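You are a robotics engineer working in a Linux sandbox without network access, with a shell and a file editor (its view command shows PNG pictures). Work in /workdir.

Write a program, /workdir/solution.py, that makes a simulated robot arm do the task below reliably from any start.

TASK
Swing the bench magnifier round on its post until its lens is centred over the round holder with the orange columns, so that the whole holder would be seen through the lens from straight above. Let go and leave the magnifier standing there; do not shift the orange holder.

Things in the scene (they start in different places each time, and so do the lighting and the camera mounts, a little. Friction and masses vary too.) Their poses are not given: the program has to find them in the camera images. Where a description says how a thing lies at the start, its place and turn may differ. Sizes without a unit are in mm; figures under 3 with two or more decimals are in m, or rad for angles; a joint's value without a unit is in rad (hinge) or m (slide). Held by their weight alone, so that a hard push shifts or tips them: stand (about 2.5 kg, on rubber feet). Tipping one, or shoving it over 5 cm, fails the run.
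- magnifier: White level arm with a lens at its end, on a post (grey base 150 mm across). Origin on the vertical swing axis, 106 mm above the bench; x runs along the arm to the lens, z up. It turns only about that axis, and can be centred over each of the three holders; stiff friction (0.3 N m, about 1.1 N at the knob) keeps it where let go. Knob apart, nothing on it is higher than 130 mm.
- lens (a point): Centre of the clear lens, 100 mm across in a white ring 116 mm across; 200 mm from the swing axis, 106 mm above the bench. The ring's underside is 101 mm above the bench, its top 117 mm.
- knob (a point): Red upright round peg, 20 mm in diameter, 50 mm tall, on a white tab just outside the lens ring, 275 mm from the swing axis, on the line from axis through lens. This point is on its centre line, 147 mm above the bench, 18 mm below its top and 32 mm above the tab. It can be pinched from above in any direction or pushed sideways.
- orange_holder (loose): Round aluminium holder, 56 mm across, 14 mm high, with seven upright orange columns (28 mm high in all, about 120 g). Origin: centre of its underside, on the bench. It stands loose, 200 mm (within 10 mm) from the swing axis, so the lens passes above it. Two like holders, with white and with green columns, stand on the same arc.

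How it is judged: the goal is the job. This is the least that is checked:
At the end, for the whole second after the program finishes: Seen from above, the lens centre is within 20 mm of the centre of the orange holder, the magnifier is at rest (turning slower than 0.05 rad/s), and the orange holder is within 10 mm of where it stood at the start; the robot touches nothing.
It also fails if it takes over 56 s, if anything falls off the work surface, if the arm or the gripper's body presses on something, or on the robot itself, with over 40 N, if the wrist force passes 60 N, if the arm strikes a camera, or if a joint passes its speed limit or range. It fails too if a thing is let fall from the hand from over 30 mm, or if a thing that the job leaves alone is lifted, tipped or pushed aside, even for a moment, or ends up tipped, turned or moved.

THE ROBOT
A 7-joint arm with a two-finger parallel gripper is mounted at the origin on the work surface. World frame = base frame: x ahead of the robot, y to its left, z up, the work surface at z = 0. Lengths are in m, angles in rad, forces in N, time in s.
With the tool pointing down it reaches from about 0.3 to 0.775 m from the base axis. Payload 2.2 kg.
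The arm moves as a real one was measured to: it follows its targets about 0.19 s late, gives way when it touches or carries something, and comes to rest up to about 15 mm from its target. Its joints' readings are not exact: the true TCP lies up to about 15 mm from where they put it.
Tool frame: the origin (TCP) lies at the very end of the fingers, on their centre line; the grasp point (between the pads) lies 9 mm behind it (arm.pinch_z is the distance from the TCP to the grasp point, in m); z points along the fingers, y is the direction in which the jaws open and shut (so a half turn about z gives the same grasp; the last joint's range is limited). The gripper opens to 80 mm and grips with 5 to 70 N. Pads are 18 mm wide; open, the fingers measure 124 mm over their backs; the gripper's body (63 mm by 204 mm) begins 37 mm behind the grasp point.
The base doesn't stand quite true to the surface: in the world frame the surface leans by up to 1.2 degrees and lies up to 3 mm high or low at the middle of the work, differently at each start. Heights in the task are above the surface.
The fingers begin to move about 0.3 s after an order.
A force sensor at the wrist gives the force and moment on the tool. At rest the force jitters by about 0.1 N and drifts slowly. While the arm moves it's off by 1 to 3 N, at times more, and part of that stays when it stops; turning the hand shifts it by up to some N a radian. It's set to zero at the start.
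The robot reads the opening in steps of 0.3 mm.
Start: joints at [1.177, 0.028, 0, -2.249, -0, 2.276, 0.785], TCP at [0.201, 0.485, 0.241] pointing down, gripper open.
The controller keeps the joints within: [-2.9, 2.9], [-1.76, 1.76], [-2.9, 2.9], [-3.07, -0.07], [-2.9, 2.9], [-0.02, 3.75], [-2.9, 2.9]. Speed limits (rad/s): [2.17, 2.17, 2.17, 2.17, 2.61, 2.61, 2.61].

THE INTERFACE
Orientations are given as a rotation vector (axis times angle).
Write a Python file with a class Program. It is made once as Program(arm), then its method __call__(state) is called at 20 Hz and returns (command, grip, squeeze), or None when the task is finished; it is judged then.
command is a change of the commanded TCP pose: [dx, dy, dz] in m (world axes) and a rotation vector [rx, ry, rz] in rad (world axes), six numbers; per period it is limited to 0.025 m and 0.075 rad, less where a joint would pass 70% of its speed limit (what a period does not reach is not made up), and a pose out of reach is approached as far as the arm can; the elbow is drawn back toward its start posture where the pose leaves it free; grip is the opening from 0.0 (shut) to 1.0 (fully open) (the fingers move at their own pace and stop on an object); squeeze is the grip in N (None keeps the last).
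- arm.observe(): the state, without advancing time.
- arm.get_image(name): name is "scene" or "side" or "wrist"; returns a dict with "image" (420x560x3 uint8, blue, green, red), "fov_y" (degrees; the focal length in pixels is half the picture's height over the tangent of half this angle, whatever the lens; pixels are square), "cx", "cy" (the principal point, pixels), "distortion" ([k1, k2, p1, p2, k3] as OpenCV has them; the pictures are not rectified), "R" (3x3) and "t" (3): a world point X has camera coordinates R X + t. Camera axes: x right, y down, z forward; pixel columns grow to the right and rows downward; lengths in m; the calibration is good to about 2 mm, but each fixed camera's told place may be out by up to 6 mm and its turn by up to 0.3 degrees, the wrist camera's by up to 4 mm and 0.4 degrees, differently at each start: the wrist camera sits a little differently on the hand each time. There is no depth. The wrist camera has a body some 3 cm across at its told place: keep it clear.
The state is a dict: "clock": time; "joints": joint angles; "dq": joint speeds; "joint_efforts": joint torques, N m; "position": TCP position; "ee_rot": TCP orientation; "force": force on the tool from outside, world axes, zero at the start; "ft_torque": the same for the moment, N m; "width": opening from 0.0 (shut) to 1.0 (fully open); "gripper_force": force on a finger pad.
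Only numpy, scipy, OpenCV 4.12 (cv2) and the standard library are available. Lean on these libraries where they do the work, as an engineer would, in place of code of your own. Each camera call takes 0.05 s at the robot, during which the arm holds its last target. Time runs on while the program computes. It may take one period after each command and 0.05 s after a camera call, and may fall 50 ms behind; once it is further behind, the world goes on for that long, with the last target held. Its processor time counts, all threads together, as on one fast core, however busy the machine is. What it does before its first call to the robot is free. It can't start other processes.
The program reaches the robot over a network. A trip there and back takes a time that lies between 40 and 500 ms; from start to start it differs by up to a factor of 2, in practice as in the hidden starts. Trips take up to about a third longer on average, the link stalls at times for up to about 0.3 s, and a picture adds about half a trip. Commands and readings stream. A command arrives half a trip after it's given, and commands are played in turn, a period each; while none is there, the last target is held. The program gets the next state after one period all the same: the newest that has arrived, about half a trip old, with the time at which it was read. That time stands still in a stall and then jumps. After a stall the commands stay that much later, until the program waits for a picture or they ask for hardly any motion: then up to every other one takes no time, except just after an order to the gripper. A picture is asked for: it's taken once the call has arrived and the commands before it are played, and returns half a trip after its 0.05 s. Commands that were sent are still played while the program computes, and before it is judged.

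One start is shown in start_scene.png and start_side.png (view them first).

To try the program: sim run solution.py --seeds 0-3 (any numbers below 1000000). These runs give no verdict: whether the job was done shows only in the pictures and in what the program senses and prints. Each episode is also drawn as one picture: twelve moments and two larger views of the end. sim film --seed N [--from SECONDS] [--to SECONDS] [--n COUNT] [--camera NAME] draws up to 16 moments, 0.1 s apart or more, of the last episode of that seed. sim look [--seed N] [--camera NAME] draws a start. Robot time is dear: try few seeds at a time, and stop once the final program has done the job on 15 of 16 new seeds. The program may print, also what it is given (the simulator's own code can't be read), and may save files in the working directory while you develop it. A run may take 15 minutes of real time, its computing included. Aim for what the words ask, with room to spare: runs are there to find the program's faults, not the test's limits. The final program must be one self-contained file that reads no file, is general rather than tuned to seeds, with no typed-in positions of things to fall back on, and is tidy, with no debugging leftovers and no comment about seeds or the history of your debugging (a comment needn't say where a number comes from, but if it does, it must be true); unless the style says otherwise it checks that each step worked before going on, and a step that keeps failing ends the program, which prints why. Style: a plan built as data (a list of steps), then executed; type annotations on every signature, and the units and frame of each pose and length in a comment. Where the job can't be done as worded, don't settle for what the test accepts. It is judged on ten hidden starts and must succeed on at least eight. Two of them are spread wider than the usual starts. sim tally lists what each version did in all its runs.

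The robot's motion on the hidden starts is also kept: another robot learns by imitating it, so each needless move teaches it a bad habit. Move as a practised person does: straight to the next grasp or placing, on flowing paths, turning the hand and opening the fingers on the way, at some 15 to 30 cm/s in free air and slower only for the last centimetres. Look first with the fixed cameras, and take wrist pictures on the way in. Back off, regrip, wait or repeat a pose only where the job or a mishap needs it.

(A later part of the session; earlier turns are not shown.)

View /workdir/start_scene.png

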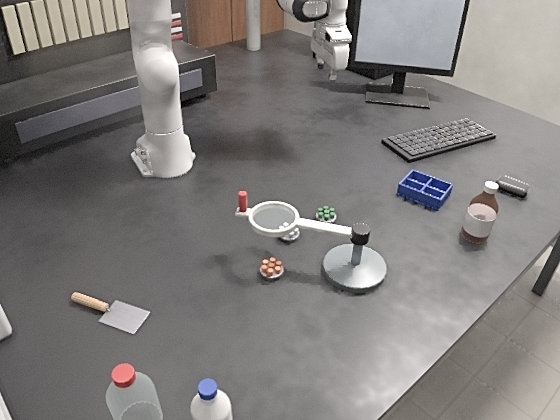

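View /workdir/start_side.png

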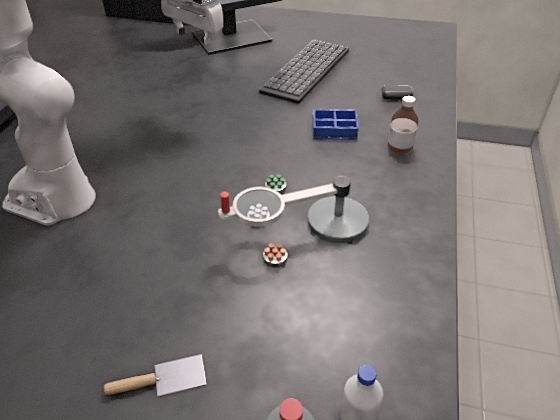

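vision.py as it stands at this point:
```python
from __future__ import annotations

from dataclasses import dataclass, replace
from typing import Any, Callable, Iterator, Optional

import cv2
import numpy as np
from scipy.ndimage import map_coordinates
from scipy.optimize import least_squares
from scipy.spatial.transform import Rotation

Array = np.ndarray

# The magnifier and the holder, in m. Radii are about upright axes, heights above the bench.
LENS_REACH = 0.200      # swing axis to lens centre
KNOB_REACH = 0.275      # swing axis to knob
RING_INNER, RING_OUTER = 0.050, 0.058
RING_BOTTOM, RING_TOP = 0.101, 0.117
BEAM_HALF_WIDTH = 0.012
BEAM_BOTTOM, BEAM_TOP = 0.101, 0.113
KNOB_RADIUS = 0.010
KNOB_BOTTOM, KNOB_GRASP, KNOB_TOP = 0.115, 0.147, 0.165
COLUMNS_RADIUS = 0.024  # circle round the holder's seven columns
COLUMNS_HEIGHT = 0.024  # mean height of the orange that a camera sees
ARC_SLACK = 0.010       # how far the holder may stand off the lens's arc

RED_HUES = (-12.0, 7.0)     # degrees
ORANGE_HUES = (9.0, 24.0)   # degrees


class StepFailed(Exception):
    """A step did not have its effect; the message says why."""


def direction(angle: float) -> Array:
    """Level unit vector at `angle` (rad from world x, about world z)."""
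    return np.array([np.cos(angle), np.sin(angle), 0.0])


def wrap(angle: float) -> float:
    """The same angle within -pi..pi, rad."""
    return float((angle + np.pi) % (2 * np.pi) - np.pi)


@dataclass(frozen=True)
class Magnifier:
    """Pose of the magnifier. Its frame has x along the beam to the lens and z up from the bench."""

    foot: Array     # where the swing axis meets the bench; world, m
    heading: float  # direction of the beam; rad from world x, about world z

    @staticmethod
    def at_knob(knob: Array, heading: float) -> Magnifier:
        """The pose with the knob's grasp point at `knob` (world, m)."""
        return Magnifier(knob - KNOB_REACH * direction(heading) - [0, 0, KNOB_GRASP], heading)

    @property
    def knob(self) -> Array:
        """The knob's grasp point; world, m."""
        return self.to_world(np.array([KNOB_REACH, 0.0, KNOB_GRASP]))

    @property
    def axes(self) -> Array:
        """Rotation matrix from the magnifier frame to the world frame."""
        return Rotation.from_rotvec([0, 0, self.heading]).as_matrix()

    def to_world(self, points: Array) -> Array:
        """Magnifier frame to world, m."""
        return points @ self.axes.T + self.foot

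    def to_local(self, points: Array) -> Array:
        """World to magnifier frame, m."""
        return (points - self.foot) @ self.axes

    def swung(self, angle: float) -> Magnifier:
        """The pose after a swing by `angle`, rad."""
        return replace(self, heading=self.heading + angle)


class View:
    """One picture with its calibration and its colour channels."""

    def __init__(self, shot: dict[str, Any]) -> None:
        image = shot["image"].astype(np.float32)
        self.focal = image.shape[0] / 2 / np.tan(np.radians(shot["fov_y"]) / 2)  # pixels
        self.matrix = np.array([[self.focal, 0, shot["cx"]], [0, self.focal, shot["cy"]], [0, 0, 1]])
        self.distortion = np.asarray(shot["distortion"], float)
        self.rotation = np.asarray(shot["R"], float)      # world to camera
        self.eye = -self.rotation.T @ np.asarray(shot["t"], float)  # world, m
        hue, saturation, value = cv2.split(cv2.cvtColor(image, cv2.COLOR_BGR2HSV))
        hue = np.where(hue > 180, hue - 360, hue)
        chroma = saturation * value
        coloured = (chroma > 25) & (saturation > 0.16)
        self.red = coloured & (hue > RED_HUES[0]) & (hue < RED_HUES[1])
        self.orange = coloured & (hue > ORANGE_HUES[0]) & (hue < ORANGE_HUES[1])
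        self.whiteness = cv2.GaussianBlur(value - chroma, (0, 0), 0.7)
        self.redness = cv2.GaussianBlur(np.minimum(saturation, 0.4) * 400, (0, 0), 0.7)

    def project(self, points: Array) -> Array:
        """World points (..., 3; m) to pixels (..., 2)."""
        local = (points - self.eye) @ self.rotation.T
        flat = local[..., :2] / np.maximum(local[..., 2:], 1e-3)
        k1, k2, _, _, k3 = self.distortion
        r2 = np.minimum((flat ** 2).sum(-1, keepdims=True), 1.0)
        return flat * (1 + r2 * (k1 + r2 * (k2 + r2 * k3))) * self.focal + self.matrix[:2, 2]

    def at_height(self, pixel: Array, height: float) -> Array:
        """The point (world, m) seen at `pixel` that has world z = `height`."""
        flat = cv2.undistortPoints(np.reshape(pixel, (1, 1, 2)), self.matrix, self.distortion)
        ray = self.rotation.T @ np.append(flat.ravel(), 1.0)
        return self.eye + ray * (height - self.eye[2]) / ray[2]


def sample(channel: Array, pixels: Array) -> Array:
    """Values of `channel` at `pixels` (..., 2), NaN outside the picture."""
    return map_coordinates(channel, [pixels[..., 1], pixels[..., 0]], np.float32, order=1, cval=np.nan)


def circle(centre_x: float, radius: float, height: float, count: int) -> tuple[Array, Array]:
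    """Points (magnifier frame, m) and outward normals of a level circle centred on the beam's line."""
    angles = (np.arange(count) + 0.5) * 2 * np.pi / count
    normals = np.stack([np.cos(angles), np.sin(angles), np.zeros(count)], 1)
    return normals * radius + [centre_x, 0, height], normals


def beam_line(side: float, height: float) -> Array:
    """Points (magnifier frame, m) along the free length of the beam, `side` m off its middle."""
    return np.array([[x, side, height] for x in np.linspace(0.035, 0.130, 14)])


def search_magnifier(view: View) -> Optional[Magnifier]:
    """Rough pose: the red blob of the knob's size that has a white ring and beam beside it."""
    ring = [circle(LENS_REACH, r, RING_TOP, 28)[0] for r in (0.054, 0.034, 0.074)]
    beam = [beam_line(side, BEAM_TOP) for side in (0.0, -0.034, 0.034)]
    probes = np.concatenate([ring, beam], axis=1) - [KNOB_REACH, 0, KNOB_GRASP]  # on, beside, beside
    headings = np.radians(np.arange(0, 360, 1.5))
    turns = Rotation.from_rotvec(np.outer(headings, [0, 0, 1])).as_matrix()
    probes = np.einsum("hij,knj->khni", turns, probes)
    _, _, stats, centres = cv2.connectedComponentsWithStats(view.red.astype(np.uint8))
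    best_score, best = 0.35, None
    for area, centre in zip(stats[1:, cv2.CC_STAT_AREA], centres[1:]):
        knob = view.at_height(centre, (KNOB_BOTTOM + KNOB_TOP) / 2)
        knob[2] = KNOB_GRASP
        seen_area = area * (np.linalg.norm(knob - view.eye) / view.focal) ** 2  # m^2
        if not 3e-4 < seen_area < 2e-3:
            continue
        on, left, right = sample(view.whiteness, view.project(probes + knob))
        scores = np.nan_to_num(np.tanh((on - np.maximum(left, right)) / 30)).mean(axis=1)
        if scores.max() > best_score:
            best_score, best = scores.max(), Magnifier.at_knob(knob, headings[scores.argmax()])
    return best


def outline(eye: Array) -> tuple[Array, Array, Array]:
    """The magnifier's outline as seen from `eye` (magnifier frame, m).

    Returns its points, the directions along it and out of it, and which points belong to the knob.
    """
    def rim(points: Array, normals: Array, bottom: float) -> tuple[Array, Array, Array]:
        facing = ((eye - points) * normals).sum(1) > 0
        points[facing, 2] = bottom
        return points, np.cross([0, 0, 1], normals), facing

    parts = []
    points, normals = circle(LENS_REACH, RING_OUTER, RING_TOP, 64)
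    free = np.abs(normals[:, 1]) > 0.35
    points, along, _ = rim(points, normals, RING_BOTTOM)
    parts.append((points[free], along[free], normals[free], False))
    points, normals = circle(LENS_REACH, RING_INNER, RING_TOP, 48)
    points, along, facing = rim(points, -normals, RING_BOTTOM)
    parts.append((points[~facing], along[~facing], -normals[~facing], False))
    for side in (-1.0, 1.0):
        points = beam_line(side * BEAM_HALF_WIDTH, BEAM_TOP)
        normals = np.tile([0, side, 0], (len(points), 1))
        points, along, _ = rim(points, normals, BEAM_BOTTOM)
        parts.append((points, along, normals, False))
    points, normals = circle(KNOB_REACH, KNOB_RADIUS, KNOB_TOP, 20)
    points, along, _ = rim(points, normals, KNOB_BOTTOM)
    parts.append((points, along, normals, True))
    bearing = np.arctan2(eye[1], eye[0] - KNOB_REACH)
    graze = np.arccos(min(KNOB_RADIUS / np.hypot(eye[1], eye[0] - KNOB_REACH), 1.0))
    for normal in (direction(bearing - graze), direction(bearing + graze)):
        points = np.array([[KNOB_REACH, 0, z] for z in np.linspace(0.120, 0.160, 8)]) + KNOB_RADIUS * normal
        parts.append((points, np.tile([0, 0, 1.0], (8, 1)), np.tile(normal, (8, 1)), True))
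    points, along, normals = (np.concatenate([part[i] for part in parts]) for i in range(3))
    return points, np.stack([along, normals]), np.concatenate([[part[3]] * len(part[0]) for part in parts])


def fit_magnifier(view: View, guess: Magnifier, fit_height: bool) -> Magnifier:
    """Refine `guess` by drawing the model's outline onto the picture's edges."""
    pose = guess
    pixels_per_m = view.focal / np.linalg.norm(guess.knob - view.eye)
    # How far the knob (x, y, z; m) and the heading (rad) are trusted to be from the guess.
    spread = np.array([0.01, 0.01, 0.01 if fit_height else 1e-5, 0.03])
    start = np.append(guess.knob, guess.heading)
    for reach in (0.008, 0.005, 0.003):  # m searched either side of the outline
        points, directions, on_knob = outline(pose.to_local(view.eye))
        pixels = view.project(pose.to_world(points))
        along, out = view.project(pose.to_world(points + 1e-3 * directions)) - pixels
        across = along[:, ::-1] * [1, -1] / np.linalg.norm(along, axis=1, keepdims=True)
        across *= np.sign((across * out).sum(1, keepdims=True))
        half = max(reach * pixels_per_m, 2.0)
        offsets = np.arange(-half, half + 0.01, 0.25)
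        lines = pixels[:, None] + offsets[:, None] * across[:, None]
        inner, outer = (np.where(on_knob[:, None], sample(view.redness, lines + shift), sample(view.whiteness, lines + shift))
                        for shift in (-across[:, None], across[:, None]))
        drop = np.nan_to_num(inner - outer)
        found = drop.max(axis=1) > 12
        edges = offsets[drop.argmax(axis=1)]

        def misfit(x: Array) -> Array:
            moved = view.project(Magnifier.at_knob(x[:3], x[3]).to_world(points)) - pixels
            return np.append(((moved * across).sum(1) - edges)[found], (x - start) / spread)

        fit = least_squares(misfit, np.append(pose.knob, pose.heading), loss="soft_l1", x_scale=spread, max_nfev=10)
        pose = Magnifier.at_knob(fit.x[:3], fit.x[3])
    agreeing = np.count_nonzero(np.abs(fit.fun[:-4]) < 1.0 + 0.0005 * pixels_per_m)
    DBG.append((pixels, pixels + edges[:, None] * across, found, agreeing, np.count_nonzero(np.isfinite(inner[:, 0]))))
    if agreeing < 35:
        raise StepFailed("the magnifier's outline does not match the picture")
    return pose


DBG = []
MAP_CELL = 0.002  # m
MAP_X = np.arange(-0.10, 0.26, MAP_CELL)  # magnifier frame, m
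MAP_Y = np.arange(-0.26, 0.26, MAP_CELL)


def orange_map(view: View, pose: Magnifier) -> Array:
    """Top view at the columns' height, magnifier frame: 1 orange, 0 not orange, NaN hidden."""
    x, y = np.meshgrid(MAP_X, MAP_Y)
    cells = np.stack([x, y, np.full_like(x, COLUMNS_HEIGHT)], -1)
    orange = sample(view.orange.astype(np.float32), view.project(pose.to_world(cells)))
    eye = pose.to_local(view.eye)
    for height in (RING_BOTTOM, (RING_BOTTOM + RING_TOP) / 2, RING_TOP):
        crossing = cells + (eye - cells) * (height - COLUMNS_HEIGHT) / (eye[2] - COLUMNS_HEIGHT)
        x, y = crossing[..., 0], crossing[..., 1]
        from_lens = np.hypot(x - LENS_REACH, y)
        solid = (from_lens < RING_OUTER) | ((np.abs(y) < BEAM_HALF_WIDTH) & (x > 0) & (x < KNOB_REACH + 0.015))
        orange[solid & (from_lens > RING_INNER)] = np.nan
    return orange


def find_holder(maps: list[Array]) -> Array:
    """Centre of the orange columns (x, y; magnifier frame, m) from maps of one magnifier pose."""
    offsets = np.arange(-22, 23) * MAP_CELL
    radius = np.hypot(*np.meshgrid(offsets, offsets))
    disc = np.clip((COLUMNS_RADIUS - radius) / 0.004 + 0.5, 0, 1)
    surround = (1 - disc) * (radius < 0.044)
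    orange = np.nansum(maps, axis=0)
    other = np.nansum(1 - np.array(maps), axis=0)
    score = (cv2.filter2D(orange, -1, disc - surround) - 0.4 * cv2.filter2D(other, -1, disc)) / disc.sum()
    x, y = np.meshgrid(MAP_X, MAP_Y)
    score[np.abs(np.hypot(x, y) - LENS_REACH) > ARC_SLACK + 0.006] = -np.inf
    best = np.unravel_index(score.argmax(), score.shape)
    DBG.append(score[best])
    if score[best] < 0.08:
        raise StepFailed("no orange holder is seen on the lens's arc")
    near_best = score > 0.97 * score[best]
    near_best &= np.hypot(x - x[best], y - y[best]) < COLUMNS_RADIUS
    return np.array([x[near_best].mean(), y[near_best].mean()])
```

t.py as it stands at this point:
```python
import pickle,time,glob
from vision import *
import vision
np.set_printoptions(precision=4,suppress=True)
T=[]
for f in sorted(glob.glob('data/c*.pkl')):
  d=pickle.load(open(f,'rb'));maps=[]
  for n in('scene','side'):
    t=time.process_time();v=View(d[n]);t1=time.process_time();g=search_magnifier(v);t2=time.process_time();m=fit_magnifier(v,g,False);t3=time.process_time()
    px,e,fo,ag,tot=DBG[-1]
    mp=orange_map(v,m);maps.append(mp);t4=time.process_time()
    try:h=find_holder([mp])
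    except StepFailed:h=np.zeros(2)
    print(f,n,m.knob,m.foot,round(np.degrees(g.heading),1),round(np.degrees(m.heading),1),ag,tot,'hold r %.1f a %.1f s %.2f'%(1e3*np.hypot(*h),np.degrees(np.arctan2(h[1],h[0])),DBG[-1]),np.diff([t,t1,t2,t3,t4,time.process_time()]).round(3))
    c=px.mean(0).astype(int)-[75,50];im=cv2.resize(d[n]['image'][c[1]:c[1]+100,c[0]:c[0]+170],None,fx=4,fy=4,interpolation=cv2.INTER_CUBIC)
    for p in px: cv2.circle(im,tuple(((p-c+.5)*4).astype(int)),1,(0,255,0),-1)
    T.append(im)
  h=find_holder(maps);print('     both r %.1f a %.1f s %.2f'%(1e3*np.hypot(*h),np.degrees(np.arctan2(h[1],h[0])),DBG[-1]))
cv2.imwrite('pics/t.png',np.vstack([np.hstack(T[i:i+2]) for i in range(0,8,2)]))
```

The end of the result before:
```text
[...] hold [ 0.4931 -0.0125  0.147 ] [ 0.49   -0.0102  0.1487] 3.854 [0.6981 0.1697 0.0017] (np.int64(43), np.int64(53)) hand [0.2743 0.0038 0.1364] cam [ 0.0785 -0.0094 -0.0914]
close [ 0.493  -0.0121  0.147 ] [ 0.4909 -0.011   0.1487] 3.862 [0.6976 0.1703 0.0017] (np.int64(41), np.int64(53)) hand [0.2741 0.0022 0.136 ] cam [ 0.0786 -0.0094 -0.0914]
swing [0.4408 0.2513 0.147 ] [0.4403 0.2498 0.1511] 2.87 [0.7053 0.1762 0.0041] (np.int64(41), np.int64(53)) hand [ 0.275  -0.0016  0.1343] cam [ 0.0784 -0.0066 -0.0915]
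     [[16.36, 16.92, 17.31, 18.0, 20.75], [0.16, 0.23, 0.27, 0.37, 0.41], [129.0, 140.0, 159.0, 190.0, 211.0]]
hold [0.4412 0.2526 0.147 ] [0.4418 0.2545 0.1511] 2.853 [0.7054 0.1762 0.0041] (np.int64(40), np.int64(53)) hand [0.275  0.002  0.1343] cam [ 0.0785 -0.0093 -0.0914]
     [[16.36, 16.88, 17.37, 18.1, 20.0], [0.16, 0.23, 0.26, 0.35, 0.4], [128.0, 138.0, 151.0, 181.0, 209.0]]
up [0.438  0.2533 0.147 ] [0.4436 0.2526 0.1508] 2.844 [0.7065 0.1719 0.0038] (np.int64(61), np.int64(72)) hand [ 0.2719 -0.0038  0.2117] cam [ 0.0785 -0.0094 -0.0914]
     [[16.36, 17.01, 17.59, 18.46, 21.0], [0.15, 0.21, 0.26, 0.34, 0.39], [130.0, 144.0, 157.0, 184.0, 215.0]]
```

```bash
cd /workdir; cat > solution.py <<'E'
"""Swing the bench magnifier until its lens is centred over the orange holder.

The fixed cameras find the magnifier and the holder. The hand takes the knob between its fingers
with a little play, so that it pushes only along the arc and cannot lean on the stand, and leads it
round. The wrist camera rides above the lens and checks the centring through it.

Lengths are in m, angles in rad, forces in N, times in s. "World" is the robot's base frame.
"""
from __future__ import annotations

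from collections import Counter
from dataclasses import dataclass, replace
from typing import Any, Callable, Iterator, Optional

import cv2
import numpy as np
from scipy.ndimage import map_coordinates
from scipy.optimize import least_squares
from scipy.spatial.transform import Rotation

Array = np.ndarray
Motion = Iterator[Array]  # one command per period: TCP shift (m) and turn (rad), world axes

# The magnifier and the holder, m. Radii are about upright axes, heights are above the bench.
LENS_REACH = 0.200      # swing axis to lens centre
KNOB_REACH = 0.275      # swing axis to knob
RING_INNER, RING_OUTER = 0.050, 0.058
RING_BOTTOM, RING_TOP = 0.101, 0.117
BEAM_HALF_WIDTH, BEAM_TOP = 0.013, 0.111
KNOB_RADIUS = 0.010
KNOB_BOTTOM, KNOB_GRASP, KNOB_TOP = 0.115, 0.147, 0.165
COLUMNS_RADIUS = 0.025  # circle round the holder's seven columns
COLUMNS_HEIGHT = 0.025  # mean height of the orange that a camera sees
ARC_SLACK = 0.010       # how far the holder may stand off the lens's arc

# Vision.
RED_HUES = (-12.0, 7.0)    # degrees
ORANGE_HUES = (9.0, 26.0)  # degrees
MAP_CELL = 0.002           # m
MAP_X, MAP_Y = np.meshgrid(np.arange(-0.10, 0.26, MAP_CELL),
                           np.arange(-0.26, 0.26, MAP_CELL))  # magnifier frame, m

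# The hand.
PERIOD = 0.05         # s
FULL_GAP = 0.080      # m between the pads, fully open
CLEAR_GAP = 0.052     # m between the pads to come and go
HOLD_GAP = 0.0215     # m between the pads round the knob
SQUEEZE = 5.0         # N
HOVER = 0.068         # m from the knob's grasp point up to the TCP, to look and to leave
TRAVEL_SPEED, NEAR_SPEED, SWING_SPEED = 0.28, 0.15, 0.17  # m/s
TURN_SPEED = 0.9      # rad/s
TRIM_GAIN = 1.2       # 1/s, on the TCP's distance from its path
TRIM_LIMIT = 0.020    # m along each world axis
PUSH_LEAD = 0.004     # m that the command runs past the end of a push, for play and friction
FORCE_LIMIT = 9.0     # N of change during one move near the magnifier

# Checks.
SEAT_TOLERANCE = np.array([0.008, 0.012, 0.012])  # hand to knob; magnifier frame, m
AIM_TOLERANCE = 0.004   # m along the arc, lens to holder, before letting go
DONE_TOLERANCE = 0.008  # m along the arc, lens to holder, after letting go
MAX_CORRECTIONS = 3
MAX_FAILURES = 3
LAST_RETRY_TIME = 40.0  # s


class StepFailed(Exception):
    """A step did not have its effect; the message says why."""


# ---------------------------------------------------------------------------------------- geometry

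def direction(angle: float) -> Array:
    """Level unit vector at `angle` (rad from the x axis, about z)."""
    return np.array([np.cos(angle), np.sin(angle), 0.0])


def wrap(angle: float) -> float:
    """The same angle within -pi..pi, rad."""
    return float((angle + np.pi) % (2 * np.pi) - np.pi)


def mean_angle(angles: list[float]) -> float:
    """Mean of directions, rad."""
    return float(np.angle(np.exp(1j * np.array(angles)).sum()))


@dataclass(frozen=True)
class Magnifier:
    """Pose of the magnifier. Its frame has x along the beam to the lens and z up from the bench."""

    foot: Array     # where the swing axis meets the bench; world, m
    heading: float  # direction of the beam; rad from world x, about world z

    @staticmethod
    def at_knob(knob: Array, heading: float) -> Magnifier:
        """The pose with the knob's grasp point at `knob` (world, m) and this `heading` (rad)."""
        return Magnifier(knob - KNOB_REACH * direction(heading) - [0, 0, KNOB_GRASP], heading)

    @property
    def knob(self) -> Array:
        """The knob's grasp point; world, m."""
        return self.foot + KNOB_REACH * direction(self.heading) + [0, 0, KNOB_GRASP]

    @property
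    def axes(self) -> Array:
        """Rotation matrix from the magnifier frame to the world frame."""
        return Rotation.from_rotvec([0, 0, self.heading]).as_matrix()

    def to_world(self, points: Array) -> Array:
        """Magnifier frame to world, m."""
        return points @ self.axes.T + self.foot

    def to_local(self, points: Array) -> Array:
        """World to magnifier frame, m."""
        return (points - self.foot) @ self.axes

    def swung(self, angle: float) -> Magnifier:
        """The pose after a swing by `angle`, rad."""
        return replace(self, heading=self.heading + angle)

    def angle_to(self, point: Array) -> float:
        """The swing (rad) that points the beam at `point` (world, m)."""
        x, y, _ = self.to_local(point)
        return float(np.arctan2(y, x))


def circle(centre_x: float, radius: float, height: float, count: int) -> tuple[Array, Array]:
    """Points (magnifier frame, m) and outward normals of a level circle on the beam's line."""
    angles = (np.arange(count) + 0.5) * 2 * np.pi / count
    normals = np.stack([np.cos(angles), np.sin(angles), np.zeros(count)], axis=1)
    return normals * radius + [centre_x, 0, height], normals


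def beam_line(side: float, height: float) -> Array:
    """Points (magnifier frame, m) along the free length of the beam, `side` m off its middle."""
    return np.array([[x, side, height] for x in np.linspace(0.035, 0.130, 16)])


# ------------------------------------------------------------------------------------------ vision

class View:
    """One picture with its calibration and its colour channels."""

    def __init__(self, shot: dict[str, Any]) -> None:
        image = shot["image"].astype(np.float32)
        focal = image.shape[0] / 2 / np.tan(np.radians(shot["fov_y"]) / 2)  # pixels
        self.matrix = np.array([[focal, 0, shot["cx"]], [0, focal, shot["cy"]], [0, 0, 1]])
        self.distortion = np.asarray(shot["distortion"], float)
        self.rotation = np.asarray(shot["R"], float)                # world to camera
        self.eye = -self.rotation.T @ np.asarray(shot["t"], float)  # world, m
        hue, saturation, value = cv2.split(cv2.cvtColor(image, cv2.COLOR_BGR2HSV))
        hue = np.where(hue > 180, hue - 360, hue)
        chroma = saturation * value
        coloured = (chroma > 22) & (saturation > 0.16)
        self.red = coloured & (hue > RED_HUES[0]) & (hue < RED_HUES[1])
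        self.orange = coloured & (hue > ORANGE_HUES[0]) & (hue < ORANGE_HUES[1])
        self.whiteness = cv2.GaussianBlur(value - chroma, (0, 0), 0.7)
        self.vividness = cv2.GaussianBlur(np.minimum(saturation, 0.4) * 400, (0, 0), 0.7)

    def project(self, points: Array) -> Array:
        """World points (..., 3; m) to pixels (..., 2). Only radial distortion is applied."""
        local = (points - self.eye) @ self.rotation.T
        flat = local[..., :2] / np.maximum(local[..., 2:], 1e-3)
        k1, k2, _, _, k3 = self.distortion
        r2 = np.minimum((flat ** 2).sum(axis=-1, keepdims=True), 1.0)
        return flat * (1 + r2 * (k1 + r2 * (k2 + r2 * k3))) * self.matrix[0, 0] + self.matrix[:2, 2]

    def at_height(self, pixel: Array, height: float) -> Array:
        """The point (world, m) seen at `pixel` that has world z = `height`."""
        flat = cv2.undistortPoints(np.reshape(pixel, (1, 1, 2)), self.matrix, self.distortion)
        ray = self.rotation.T @ np.append(flat.ravel(), 1.0)
        return self.eye + ray * (height - self.eye[2]) / ray[2]

    def scale(self, point: Array) -> float:
        """Pixels per m at `point` (world, m)."""
        return float(self.matrix[0, 0] / np.linalg.norm(point - self.eye))


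def sample(channel: Array, pixels: Array) -> Array:
    """Values of `channel` at `pixels` (..., 2); NaN outside the picture."""
    rows_columns = [pixels[..., 1], pixels[..., 0]]
    return map_coordinates(channel, rows_columns, np.float32, order=1, cval=np.nan)


def knob_candidates(view: View) -> list[Array]:
    """The grasp point (world, m) of each red blob that is about as large as the knob."""
    _, _, stats, centres = cv2.connectedComponentsWithStats(view.red.astype(np.uint8))
    knobs = []
    for area, centre in zip(stats[1:, cv2.CC_STAT_AREA], centres[1:]):
        middle = view.at_height(centre, (KNOB_BOTTOM + KNOB_TOP) / 2)
        if 3e-4 < area / view.scale(middle) ** 2 < 2e-3:  # m^2
            knobs.append(np.append(middle[:2], KNOB_GRASP))
    return knobs


def search_magnifier(view: View) -> Magnifier:
    """Rough pose: the red blob that has a white ring and beam beside it."""
    height = (RING_BOTTOM + RING_TOP) / 2
    ring = [circle(LENS_REACH, radius, height, 28)[0] for radius in (0.054, 0.034, 0.074)]
    beam = [beam_line(side, height) for side in (0.0, -0.030, 0.030)]
    # Probes on the white and to either side of it; magnifier axes, m from the knob.
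    probes = np.concatenate([ring, beam], axis=1) - [KNOB_REACH, 0, KNOB_GRASP]
    headings = np.radians(np.arange(0, 360, 1.5))
    turns = Rotation.from_rotvec(np.outer(headings, [0, 0, 1])).as_matrix()
    probes = np.einsum("hij,knj->khni", turns, probes)
    best_score, best = 0.3, None
    for knob in knob_candidates(view):
        on, left, right = sample(view.whiteness, view.project(probes + knob))
        scores = np.nan_to_num(np.tanh((on - np.maximum(left, right)) / 40)).mean(axis=1)
        if scores.max() > best_score:
            best_score, best = scores.max(), Magnifier.at_knob(knob, headings[scores.argmax()])
    if best is None:
        raise StepFailed("no red knob with a white ring beside it is seen")
    return best


def outline(eye: Array) -> tuple[Array, Array, Array, Array]:
    """The magnifier's sharp outline as seen from `eye` (magnifier frame, m).

    Returns its points (magnifier frame, m), the directions along it and out of it, and which
    points belong to the knob. White walls that face the eye may be lit or dark and are left out.
    """
    up = np.array([0.0, 0.0, 1.0])
    outer, outer_normals = circle(LENS_REACH, RING_OUTER, RING_TOP, 80)
    free = np.abs(outer_normals[:, 1]) > 0.3  # not where the beam and the tab join
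    inner, inner_normals = circle(LENS_REACH, RING_INNER, RING_TOP, 56)
    rims = [(outer[free], outer_normals[free], False), (inner, -inner_normals, False),
            (*circle(KNOB_REACH, KNOB_RADIUS, KNOB_TOP, 20), True)]
    for side in (-1.0, 1.0):
        points = beam_line(side * BEAM_HALF_WIDTH, BEAM_TOP)
        rims.append((points, np.tile([0, side, 0], (len(points), 1)), False))
    rows = []
    for points, normals, is_knob in rims:
        for point, normal, along in zip(points, normals, np.cross(up, normals)):
            if (eye - point) @ normal < 0:
                rows.append((point, along, normal, is_knob))
            elif is_knob:
                rows.append((np.append(point[:2], KNOB_BOTTOM), along, normal, True))
    bearing = np.arctan2(eye[1], eye[0] - KNOB_REACH)
    graze = np.arccos(min(KNOB_RADIUS / np.hypot(eye[1], eye[0] - KNOB_REACH), 1.0))
    for normal in (direction(bearing - graze), direction(bearing + graze)):
        for height in np.linspace(KNOB_BOTTOM + 0.005, KNOB_TOP - 0.005, 8):
            rows.append((KNOB_RADIUS * normal + [KNOB_REACH, 0, height], up, normal, True))
    points, along, normals, on_knob = map(np.array, zip(*rows))
    return points, along, normals, on_knob


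def match_edges(view: View, pose: Magnifier, reach: float) -> tuple[Array, Array, Array]:
    """Look for the picture's edges up to `reach` m either side of the outline at `pose`.

    Returns the matched points (magnifier frame, m), their edge pixels and the edges' normals.
    """
    points, along, out, on_knob = outline(pose.to_local(view.eye))
    pixels, along, out = view.project(pose.to_world(
        np.stack([points, points + 1e-3 * along, points + 1e-3 * out])))
    across = (along - pixels)[:, ::-1] * [1, -1]
    across *= np.sign((across * (out - pixels)).sum(axis=1, keepdims=True))
    across /= np.linalg.norm(across, axis=1, keepdims=True) + 1e-12
    half = max(reach * view.scale(pose.knob), 2.0)  # pixels
    offsets = np.arange(-half, half + 0.01, 0.25)
    lines = pixels[:, None] + offsets[:, None] * across[:, None]
    inside, outside = (
        np.where(on_knob[:, None], sample(view.vividness, shifted), sample(view.whiteness, shifted))
        for shifted in (lines - across[:, None], lines + across[:, None]))
    drop = np.nan_to_num(inside - outside)
    edges = pixels + offsets[drop.argmax(axis=1), None] * across
    found = drop.max(axis=1) > 10
    return points[found], edges[found], across[found]


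def fit_magnifier(view: View, guess: Magnifier, close_up: bool) -> Magnifier:
    """Refine `guess` by drawing the outline onto the picture. Only a close-up gives the height."""
    start = np.append(guess.knob, guess.heading)  # knob (world, m) and heading (rad)
    spread = np.array([0.01, 0.01, 0.01 if close_up else 1e-5, 0.03])

    def misfit(x: Array, points: Array, edges: Array, across: Array) -> Array:
        pixels = view.project(Magnifier.at_knob(x[:3], x[3]).to_world(points))
        return np.append(((pixels - edges) * across).sum(axis=1), (x - start) / spread)

    pose = guess
    for reach in (0.010, 0.006, 0.003):  # m
        fit = least_squares(misfit, np.append(pose.knob, pose.heading), loss="soft_l1",
                            x_scale=spread, max_nfev=10, args=match_edges(view, pose, reach))
        pose = Magnifier.at_knob(fit.x[:3], fit.x[3])
    tolerance = 1.0 + 0.0005 * view.scale(pose.knob)  # pixels
    if np.count_nonzero(np.abs(fit.fun[:-len(start)]) < tolerance) < 30:
        raise StepFailed("the magnifier's outline does not match the picture")
    return pose


def orange_map(view: View, pose: Magnifier) -> Array:
    """Top view over MAP_X, MAP_Y at the columns' height: 1 orange, 0 not orange, NaN hidden."""
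    cells = np.stack([MAP_X, MAP_Y, np.full_like(MAP_X, COLUMNS_HEIGHT)], axis=-1)
    seen = sample(view.orange.astype(np.float32), view.project(pose.to_world(cells)))
    between_columns = cv2.getStructuringElement(cv2.MORPH_ELLIPSE, (7, 7))
    orange = cv2.morphologyEx(np.nan_to_num(seen), cv2.MORPH_CLOSE, between_columns)
    orange[np.isnan(seen)] = np.nan
    eye = pose.to_local(view.eye)
    for height in np.linspace(RING_BOTTOM, RING_TOP, 3):
        share = (height - COLUMNS_HEIGHT) / (eye[2] - COLUMNS_HEIGHT)
        x, y = MAP_X + (eye[0] - MAP_X) * share, MAP_Y + (eye[1] - MAP_Y) * share
        from_lens = np.hypot(x - LENS_REACH, y)
        beam = (np.abs(y) < BEAM_HALF_WIDTH) & (x > 0) & (x < KNOB_REACH + KNOB_RADIUS)
        orange[(beam | (from_lens < RING_OUTER)) & (from_lens > RING_INNER)] = np.nan
    return orange


def find_holder(maps: list[Array]) -> Array:
    """Centre of the orange holder (x, y; magnifier frame, m) from maps of one magnifier pose."""
    offsets = np.arange(-22, 23) * MAP_CELL
    radius = np.hypot(*np.meshgrid(offsets, offsets))
    disc = np.clip((COLUMNS_RADIUS - radius) / 0.006 + 0.5, 0, 1)
    surround = (1 - disc) * (radius < offsets[-1])
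    orange, other = np.nansum(maps, axis=0), np.nansum(1 - np.array(maps), axis=0)
    score = cv2.filter2D(orange, -1, disc - surround) - 0.3 * cv2.filter2D(other, -1, disc)
    score /= disc.sum()
    score[np.abs(np.hypot(MAP_X, MAP_Y) - LENS_REACH) > ARC_SLACK + 0.006] = -np.inf
    best = np.unravel_index(score.argmax(), score.shape)
    if score[best] < 0.12:
        raise StepFailed("no orange holder is seen on the lens's arc")
    near = np.hypot(MAP_X - MAP_X[best], MAP_Y - MAP_Y[best]) < COLUMNS_RADIUS
    peak = near & (score > 0.9 * score[best])
    return np.array([MAP_X[peak].mean(), MAP_Y[peak].mean()])


# ------------------------------------------------------------------------------------------ motion

def bezier(*controls: Array) -> Array:
    """Closely spaced points of the Bezier curve on `controls` (world, m)."""
    share = np.linspace(0, 1, 200)[:, None]
    points = list(controls)
    while len(points) > 1:
        points = [a + share * (b - a) for a, b in zip(points, points[1:])]
    return points[0]


def progress(cruise_time: float, ramp_time: float) -> Array:
    """Share of a path done after each period, with smooth ramps up to full speed and down."""
    ramp_time = max(min(ramp_time, np.sqrt(cruise_time * ramp_time)), 3 * PERIOD)
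    count = int(np.ceil((max(cruise_time, ramp_time) + ramp_time) / PERIOD))
    times = (np.arange(count) + 0.5) * PERIOD
    speeds = np.sin(np.pi / 2 * np.minimum(np.minimum(times, times[::-1]) / ramp_time, 1.0)) ** 2
    return np.cumsum(speeds) / speeds.sum()


class Hand:
    """The downward-pointing hand: what it is told, and what it reports."""

    def __init__(self, state: dict[str, Any]) -> None:
        self.state = state
        tool_x = Rotation.from_rotvec(state["ee_rot"]).as_matrix()[:, 0]
        self.yaw = float(np.arctan2(tool_x[1], tool_x[0]))  # commanded tool x; rad from world x
        self.goal = self.position  # where the TCP should be; world, m
        self.trim = np.zeros(3)    # commanded TCP minus goal, against the arm's droop; world, m
        self.gap = FULL_GAP        # commanded opening, m

    @property
    def position(self) -> Array:
        """Reported TCP; world, m."""
        return np.array(self.state["position"], float)

    def follow(self, path: Array, yaw: float, speed: float, near_things: bool) -> Motion:
        """Lead the TCP along `path` (world, m) at up to `speed` (m/s), turning to `yaw` (rad).

        Near things, sideways error is trimmed out and an unexpected force ends the move.
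        """
        lengths = np.append(0, np.cumsum(np.linalg.norm(np.diff(path, axis=0), axis=1)))
        start_yaw, turn = self.yaw, yaw - self.yaw
        start_force = np.array(self.state["force"])
        for share in progress(max(lengths[-1] / speed, abs(turn) / TURN_SPEED), ramp_time=0.45):
            before, yaw_before = self.goal + self.trim, self.yaw
            if near_things:
                if np.linalg.norm(self.state["force"] - start_force) > FORCE_LIMIT:
                    raise StepFailed("the hand met an unexpected force")
                self.trim_toward(path)
            self.goal = np.array([np.interp(share * lengths[-1], lengths, c) for c in path.T])
            self.yaw = start_yaw + share * turn
            yield np.append(self.goal + self.trim - before, [0, 0, self.yaw - yaw_before])

    def trim_toward(self, path: Array) -> None:
        """Integrate the TCP's distance from `path` (world, m); lag along the path does not count."""
        errors = path - self.position
        nearest = errors[np.linalg.norm(errors, axis=1).argmin()]
        self.trim = np.clip(self.trim + TRIM_GAIN * PERIOD * nearest, -TRIM_LIMIT, TRIM_LIMIT)

    def hold(self, duration: float) -> Motion:
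        """Keep the target for `duration`, s."""
        for _ in range(round(duration / PERIOD)):
            yield np.zeros(6)

    def await_gap(self, low: float, high: float) -> Motion:
        """Keep the target until the opening is between `low` and `high`, m."""
        for command in self.hold(2.5):
            if low < self.state["width"] * FULL_GAP < high:
                return
            yield command
        raise StepFailed(f"the fingers stay {self.state['width'] * FULL_GAP * 1000:.0f} mm apart")


# --------------------------------------------------------------------------------------------- job

class Job:
    """The steps of the task and what they have found out. A step that fails raises StepFailed."""

    magnifier: Magnifier  # latest pose
    maps: list[Array]     # orange maps from the fixed cameras
    turn: float           # swing still needed, rad

    def __init__(self, arm: Any, hand: Hand) -> None:
        self.arm = arm
        self.hand = hand

    def view(self, camera: str) -> View:
        """Take a picture; the hand's readings are brought up to date after the wait."""
        view = View(self.arm.get_image(camera))
        self.hand.state = self.arm.observe()
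        return view

    def seat(self, pose: Magnifier) -> Array:
        """The TCP (world, m) that has the knob between the pads."""
        return pose.knob - [0, 0, self.arm.pinch_z]

    def facing_yaw(self) -> float:
        """Hand yaw (rad, world) with the jaws along the arc and the wrist camera over the lens."""
        return wrap(self.magnifier.heading - np.pi)

    def aim_through_lens(self, guess: Magnifier) -> None:
        """Measure the magnifier and the swing still needed in one wrist picture."""
        view = self.view("wrist")
        self.magnifier = fit_magnifier(view, guess, close_up=True)
        x, y = find_holder([orange_map(view, self.magnifier)])
        self.turn = float(np.arctan2(y, x))

    def survey(self) -> Optional[Motion]:
        """Find the magnifier with the fixed cameras and map the orange around it."""
        sightings, reason = [], ""
        for view in [self.view("scene"), self.view("side")]:
            try:
                sightings.append((view, fit_magnifier(view, search_magnifier(view), close_up=False)))
            except StepFailed as failure:
                reason = str(failure)
        if not sightings:
            raise StepFailed(reason)
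        knobs = np.array([pose.knob for _, pose in sightings])
        if np.linalg.norm(knobs[0] - knobs[-1]) > 0.05:
            raise StepFailed("the fixed cameras disagree on where the knob is")
        heading = mean_angle([pose.heading for _, pose in sightings])
        self.magnifier = Magnifier.at_knob(knobs.mean(axis=0), heading)
        self.maps = [orange_map(view, pose) for view, pose in sightings]
        return None

    def reach(self) -> Motion:
        """Arc over to just above the knob, turning the hand and setting the fingers on the way."""
        start, end = self.hand.goal, self.magnifier.knob + [0, 0, HOVER]  # world, m
        crest = end + [0, 0, 0.07 * np.linalg.norm(end - start)]
        self.hand.gap = CLEAR_GAP
        path = bezier(start, (start + crest) / 2, crest, end)
        yield from self.hand.follow(path, self.facing_yaw(), TRAVEL_SPEED, near_things=False)

    def sight(self) -> Optional[Motion]:
        """Place the knob relative to the hand with the wrist camera, and work out the swing."""
        view, rough = self.view("wrist"), self.magnifier
        knobs = [k for k in knob_candidates(view) if np.linalg.norm(k - rough.knob) < 0.06]
        if not knobs:
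            raise StepFailed("the wrist camera does not see the knob")
        knob = min(knobs, key=lambda k: np.linalg.norm(k - rough.knob))
        pose = fit_magnifier(view, Magnifier.at_knob(knob, rough.heading), close_up=True)
        x, y = find_holder([*self.maps, orange_map(view, pose)])
        self.turn = float(np.arctan2(y, x))
        self.magnifier = Magnifier.at_knob(pose.knob, mean_angle([pose.heading, rough.heading]))
        return None

    def descend(self) -> Motion:
        """Come down with a finger on either side of the knob."""
        start, end = self.hand.goal, self.seat(self.magnifier)  # world, m
        above = np.append(end[:2], (start[2] + end[2]) / 2 + 0.02)
        path = bezier(start, above, above, end)
        yield from self.hand.follow(path, self.facing_yaw(), NEAR_SPEED, near_things=True)

    def enclose(self) -> Motion:
        """Close the fingers round the knob; while they close, see that it is between the pads."""
        self.hand.gap = HOLD_GAP
        yield from self.hand.hold(0.25)
        pose = fit_magnifier(self.view("wrist"), self.magnifier, close_up=True)
        self.magnifier = Magnifier.at_knob(pose.knob, self.magnifier.heading)
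        offset = (self.hand.position - self.seat(pose)) @ pose.axes  # magnifier axes, m
        if np.any(np.abs(offset) > SEAT_TOLERANCE):
            raise StepFailed(f"the pads are {np.round(offset * 1000)} mm off the knob")
        yield from self.hand.await_gap(KNOB_RADIUS, HOLD_GAP + 0.004)

    def swing(self) -> Motion:
        """Lead the knob round its arc until the holder is seen centred under the lens."""
        for _ in range(1 + MAX_CORRECTIONS):
            pose, turn = self.magnifier, self.turn
            # The arc runs from where the hand is told to be to a little past where the knob should be.
            first = pose.angle_to(self.hand.goal)
            last = turn + np.sign(turn) * PUSH_LEAD / KNOB_REACH
            path = np.array([self.seat(pose.swung(a)) for a in np.linspace(first, last, 300)])
            path += np.outer(np.linspace(1, 0, len(path)) ** 4, self.hand.goal - path[0])
            yield from self.hand.follow(path, self.hand.yaw + turn, SWING_SPEED, near_things=True)
            yield from self.hand.hold(0.15)
            self.aim_through_lens(pose.swung(pose.angle_to(self.hand.position)))
            if abs(self.turn) * LENS_REACH < AIM_TOLERANCE:
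                return
        raise StepFailed("the lens does not settle over the holder")

    def release(self) -> Motion:
        """Open the fingers until they are clear of the knob."""
        self.hand.gap = CLEAR_GAP
        yield from self.hand.await_gap(HOLD_GAP + 0.003, np.inf)

    def withdraw(self) -> Motion:
        """Rise straight up until the fingers are above the knob."""
        start = self.hand.goal
        end = np.append(start[:2], self.magnifier.knob[2] + HOVER)  # world, m
        yield from self.hand.follow(bezier(start, end), self.hand.yaw, NEAR_SPEED, near_things=False)

    def verify(self) -> Optional[Motion]:
        """See that the hand is off the knob and that the lens has stayed over the holder."""
        self.aim_through_lens(self.magnifier)
        if self.hand.position[2] < self.magnifier.foot[2] + KNOB_TOP + 0.010:
            raise StepFailed("the hand is not clear of the knob")
        miss = abs(self.turn) * LENS_REACH  # m along the arc
        if miss > DONE_TOLERANCE:
            raise StepFailed(f"the lens is {miss * 1000:.0f} mm off the holder")
        print(f"Done: the lens is over the orange holder, {miss * 1000:.1f} mm off along its arc.")
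        return None


@dataclass(frozen=True)
class Step:
    """One step of the plan."""

    action: Callable[[Job], Optional[Motion]]
    at_knob: bool = False  # the fingers are round the knob: after a failure they must leave it


PLAN = [
    Step(Job.survey),
    Step(Job.reach),
    Step(Job.sight),
    Step(Job.descend, at_knob=True),
    Step(Job.enclose, at_knob=True),
    Step(Job.swing, at_knob=True),
    Step(Job.release, at_knob=True),
    Step(Job.withdraw),
    Step(Job.verify),
]


def execute(plan: list[Step], job: Job) -> Motion:
    """Run the plan. After a failure, get clear and start over; give up if a step keeps failing."""
    failures: Counter[str] = Counter()
    while True:
        try:
            for step in plan:
                yield from step.action(job) or ()
            return
        except StepFailed as failure:
            name = step.action.__name__
            failures[name] += 1
            print(f"Step '{name}' failed: {failure}.")
        if step.at_knob:
            job.hand.gap = CLEAR_GAP
            yield from job.hand.hold(0.5)
            yield from job.withdraw()
        if failures[name] >= MAX_FAILURES or job.hand.state["clock"] > LAST_RETRY_TIME:
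            print(f"Giving up: step '{name}' failed {failures[name]} time(s).")
            return


class Program:
    """Plays the plan, one command per call."""

    def __init__(self, arm: Any) -> None:
        self.hand = Hand(arm.observe())
        self.commands = execute(PLAN, Job(arm, self.hand))

    def __call__(self, state: dict[str, Any]) -> Optional[tuple[Array, float, float]]:
        self.hand.state = state
        command = next(self.commands, None)
        return None if command is None else (command, self.hand.gap / FULL_GAP, SQUEEZE)
E
cat > mkdev.sh <<'E'
(cat solution.py; cat <<'F'

import pickle as _pk, os as _os
_P=Program
class _Arm:
    def __init__(s,a,o): s.a=a; s.o=o; s.pinch_z=a.pinch_z
    def observe(s): return s.a.observe()
    def get_image(s,n):
        x=s.a.get_image(n); s.o.shots.append((s.o.tag,n,x,s.a.observe())); return x
class Program(_P):
    def __init__(s,arm):
        s.log=[];s.shots=[];s.tag='';s.raw=arm
        super().__init__(_Arm(arm,s))
        def mk(f):
            def g(job):
                s.tag=f.__name__; s.job=job
                yield from f(job) or ()
                m=job.magnifier
                if s.tag in('survey','sight','enclose','swing','verify'):
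                    print(s.tag,'%.2f'%job.hand.state['clock'],'knob',(m.knob*1e3).round(1),'h %.3f'%m.heading,'turn %.3f'%getattr(job,'turn',0),'hand',((job.hand.position-job.seat(m))@m.axes*1e3).round(1),'trim',(job.hand.trim*1e3).round(1))
            g.__name__=f.__name__
            return g
        s.commands=execute([replace(p,action=mk(p.action)) for p in PLAN],Job(_Arm(arm,s),s.hand))
    def __call__(s,st):
        r=super().__call__(st)
        s.log.append((s.tag,st,s.hand.goal.copy(),s.hand.yaw,s.hand.gap,s.hand.trim.copy()))
        if r is None:
            s.tag='end'
            for n in('scene','side'): s.job.arm.get_image(n)
            k=int(s.shots[0][2]['image'].astype(int).sum()%100000)
            print('id',k,'wrist pics',sum(x[1]=='wrist' for x in s.shots))
            _pk.dump((s.log,s.shots),open('/workdir/data/r%05d.pkl'%k,'wb'))
        return r
F
) > dev.py
E
cat > t.py <<'E'
import pickle,time,glob
from solution import *
np.set_printoptions(precision=4,suppress=True)
for f in sorted(glob.glob('data/c*.pkl')):
  d=pickle.load(open(f,'rb'));maps=[]
  for n in('scene','side'):
    t=time.process_time();v=View(d[n]);g=search_magnifier(v);m=fit_magnifier(v,g,False)
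    mp=orange_map(v,m);maps.append(mp);t=time.process_time()-t
    h=find_holder([mp])
    print(f,n,m.knob,round(np.degrees(g.heading),1),round(np.degrees(m.heading),1),'hold r %.1f a %.1f'%(1e3*np.hypot(*h),np.degrees(np.arctan2(h[1],h[0]))),round(t,3))
  h=find_holder(maps);print('     both r %.1f a %.1f'%(1e3*np.hypot(*h),np.degrees(np.arctan2(h[1],h[0]))))
E
python3 t.py; sh mkdev.sh; sim run dev.py --seeds 0-3
```

```text
data/c00.pkl scene [ 0.4353 -0.0931  0.147 ] 184.5 182.8 hold r 193.7 a -12.1 0.061
data/c00.pkl side [ 0.4355 -0.0958  0.147 ] 184.5 183.1 hold r 205.0 a -16.0 0.049
     both r 199.5 a -14.2
data/c01.pkl scene [ 0.4921 -0.0062  0.147 ] 223.5 221.4 hold r 202.2 a -58.8 0.05
data/c01.pkl side [ 0.4913 -0.0075  0.147 ] 222.0 220.4 hold r 205.7 a -59.2 0.043
     both r 204.1 a -59.0
data/c02.pkl scene [ 0.4723 -0.1454  0.147 ] 207.0 204.6 hold r 190.8 a -66.5 0.054
data/c02.pkl side [ 0.482  -0.1499  0.147 ] 207.0 205.0 hold r 195.0 a -66.6 0.045
     both r 192.1 a -66.4
data/c03.pkl scene [ 0.4729 -0.0525  0.147 ] 193.5 192.0 hold r 188.4 a -18.5 0.046
data/c03.pkl side [ 0.4798 -0.0554  0.147 ] 193.5 192.8 hold r 195.9 a -22.5 0.045
     both r 193.7 a -21.1
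data/c04.pkl scene [ 0.4527 -0.0458  0.147 ] 169.5 168.9 hold r 193.2 a 18.6 0.047
data/c04.pkl side [ 0.4606 -0.0488  0.147 ] 169.5 168.7 hold r 193.9 a 18.7 0.048
     both r 193.8 a 18.5
data/c05.pkl scene [0.4684 0.0655 0.147 ] 198.0 196.9 hold r 194.6 a 25.6 0.052
data/c05.pkl side [0.4682 0.0705 0.147 ] 199.5 197.1 hold r 194.9 a 25.9 0.043
     both r 194.6 a 25.7
data/c06.pkl scene [ 0.4575 -0.0743  0.147 ] 199.5 198.0 hold r 187.3 a -15.0 0.054
data/c06.pkl side [ 0.4582 -0.0764  0.147 ] 199.5 198.3 hold r 199.5 a -18.7 0.046
     both r 193.7 a -17.1
data/c07.pkl scene [ 0.4477 -0.0692  0.147 ] 207.0 205.6 hold r 193.1 a 15.6 0.048
data/c07.pkl side [ 0.453  -0.0648  0.147 ] 207.0 205.2 hold r 195.8 a 15.8 0.046
     both r 194.1 a 15.5
seed 0: ran (12.2 s)
  peaks (forces smoothed over 0.04 s; joint_speed as a share of its limit): {'wrist_N': 2.51, 'joint_speed': 0.38}
  printed:
    survey 0.38 knob [ 477.1 -147.7  147. ] h -2.709 turn 0.000 hand [ -15.7 -689.5  103.8] trim [0. 0. 0.]
    sight 3.53 knob [ 484.2 -163.1  150.6] h -2.717 turn -1.158 hand [  7.7 -19.4  77.9] trim [0. 0. 0.]
    enclose 5.28 knob [ 484.5 -160.7  151.1] h -2.717 turn -1.158 hand [-0.1  1.9 -0.3] trim [ 4.4 -0.1  0.1]
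    swing 8.78 knob [530.7 132.6 155.7] h -3.830 turn -0.015 hand [ 0.9 -3.2 -2.2] trim [ 1.1 -2.1 -0.3]
    Done: the lens is over the orange holder, 2.6 mm off along its arc.
    verify 10.51 knob [531.8 130.9 155.3] h -3.840 turn -0.013 hand [ -1.5 -11.6  73.4] trim [ 1.1 -2.1 -0.3]
    id 20071 wrist pics 5
seed 1: ran (12.13 s, 0.05 s of it while the program computed)
  peaks (forces smoothed over 0.04 s; joint_speed as a share of its limit): {'wrist_N': 3.17, 'joint_speed': 0.38}
  printed:
    survey 0.38 knob [491.7  -6.9 147. ] h -2.428 turn 0.000 hand [-103.3 -561.2  103.8] trim [0. 0. 0.]
    sight 3.26 knob [490.6 -12.8 148.2] h -2.430 turn -1.030 hand [ 3.5 -5.4 80.2] trim [0. 0. 0.]
    enclose 5.06 knob [490.2  -9.9 148.9] h -2.430 turn -1.030 hand [ 0.2  3.7 -1.5] trim [ 3.   1.3 -0.8]
    swing 8.43 knob [443.5 258.8 151.2] h -3.447 turn -0.001 hand [ 1.9 -0.2  0.6] trim [ 0.9 -0.8  0.8]
    Done: the lens is over the orange holder, 1.4 mm off along its arc.
    verify 10.30 knob [445.8 259.  150.8] h -3.465 turn 0.007 hand [-2.2 -5.9 74.8] trim [ 0.9 -0.8  0.8]
    id 94386 wrist pics 5
seed 2: ran (10.05 s, 0.05 s of it while the program computed)
  peaks (forces smoothed over 0.04 s; joint_speed as a share of its limit): {'wrist_N': 2.31, 'joint_speed': 0.34}
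  printed:
    survey 0.40 knob [476.4 -54.  147. ] h -2.925 turn 0.000 hand [ 152.  -585.2  103.8] trim [0. 0. 0.]
    sight 3.29 knob [475.  -66.4 148. ] h -2.942 turn -0.374 hand [  4.4 -11.   81.2] trim [0. 0. 0.]
    enclose 5.03 knob [474.5 -62.8 147.8] h -2.942 turn -0.374 hand [-1.2  3.9 -1. ] trim [ 2.9  1.  -0.9]
    swing 6.62 knob [475.2  39.9 149.5] h -3.315 turn -0.004 hand [ 0.9 -1.5 -4.1] trim [-1.7  0.6  2.1]
    Done: the lens is over the orange holder, 0.6 mm off along its arc.
    verify 8.31 knob [475.6  37.6 149.6] h -3.325 turn -0.003 hand [ 0.3 -7.9 74.1] trim [-1.7  0.6  2.1]
    id 29031 wrist pics 4
seed 3: ran (9.95 s, 0.06 s of it while the program computed)
  peaks (forces smoothed over 0.04 s; joint_speed as a share of its limit): {'wrist_N': 2.31, 'joint_speed': 0.32}
  printed:
    survey 0.33 knob [435.4 -94.4 147. ] h -3.090 turn 0.000 hand [ 203.1 -590.5  103.8] trim [0. 0. 0.]
    sight 3.36 knob [433.5 -96.4 146.4] h -3.109 turn -0.250 hand [ 5.5 -1.3 82.7] trim [0. 0. 0.]
    enclose 5.14 knob [434.1 -93.6 146.4] h -3.109 turn -0.250 hand [-0.1  3.2 -0.5] trim [ 2.4  0.2 -0.7]
    swing 6.43 knob [442.  -26.2 147.3] h -3.358 turn -0.015 hand [-1.1 -1.4 -2.6] trim [0.2 0.3 0.3]
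    Done: the lens is over the orange holder, 2.9 mm off along its arc.
    verify 8.20 knob [442.  -27.7 147.4] h -3.372 turn -0.015 hand [-2.8 -7.4 72.4] trim [0.2 0.3 0.3]
    id 98909 wrist pics 4
seed 0 drawn, picture: /workdir/pics/film_14_0.png
seed 1 drawn, picture: /workdir/pics/film_14_1.png
seed 2 drawn, picture: /workdir/pics/film_14_2.png
seed 3 drawn, picture: /workdir/pics/film_14_3.png
4 run
```

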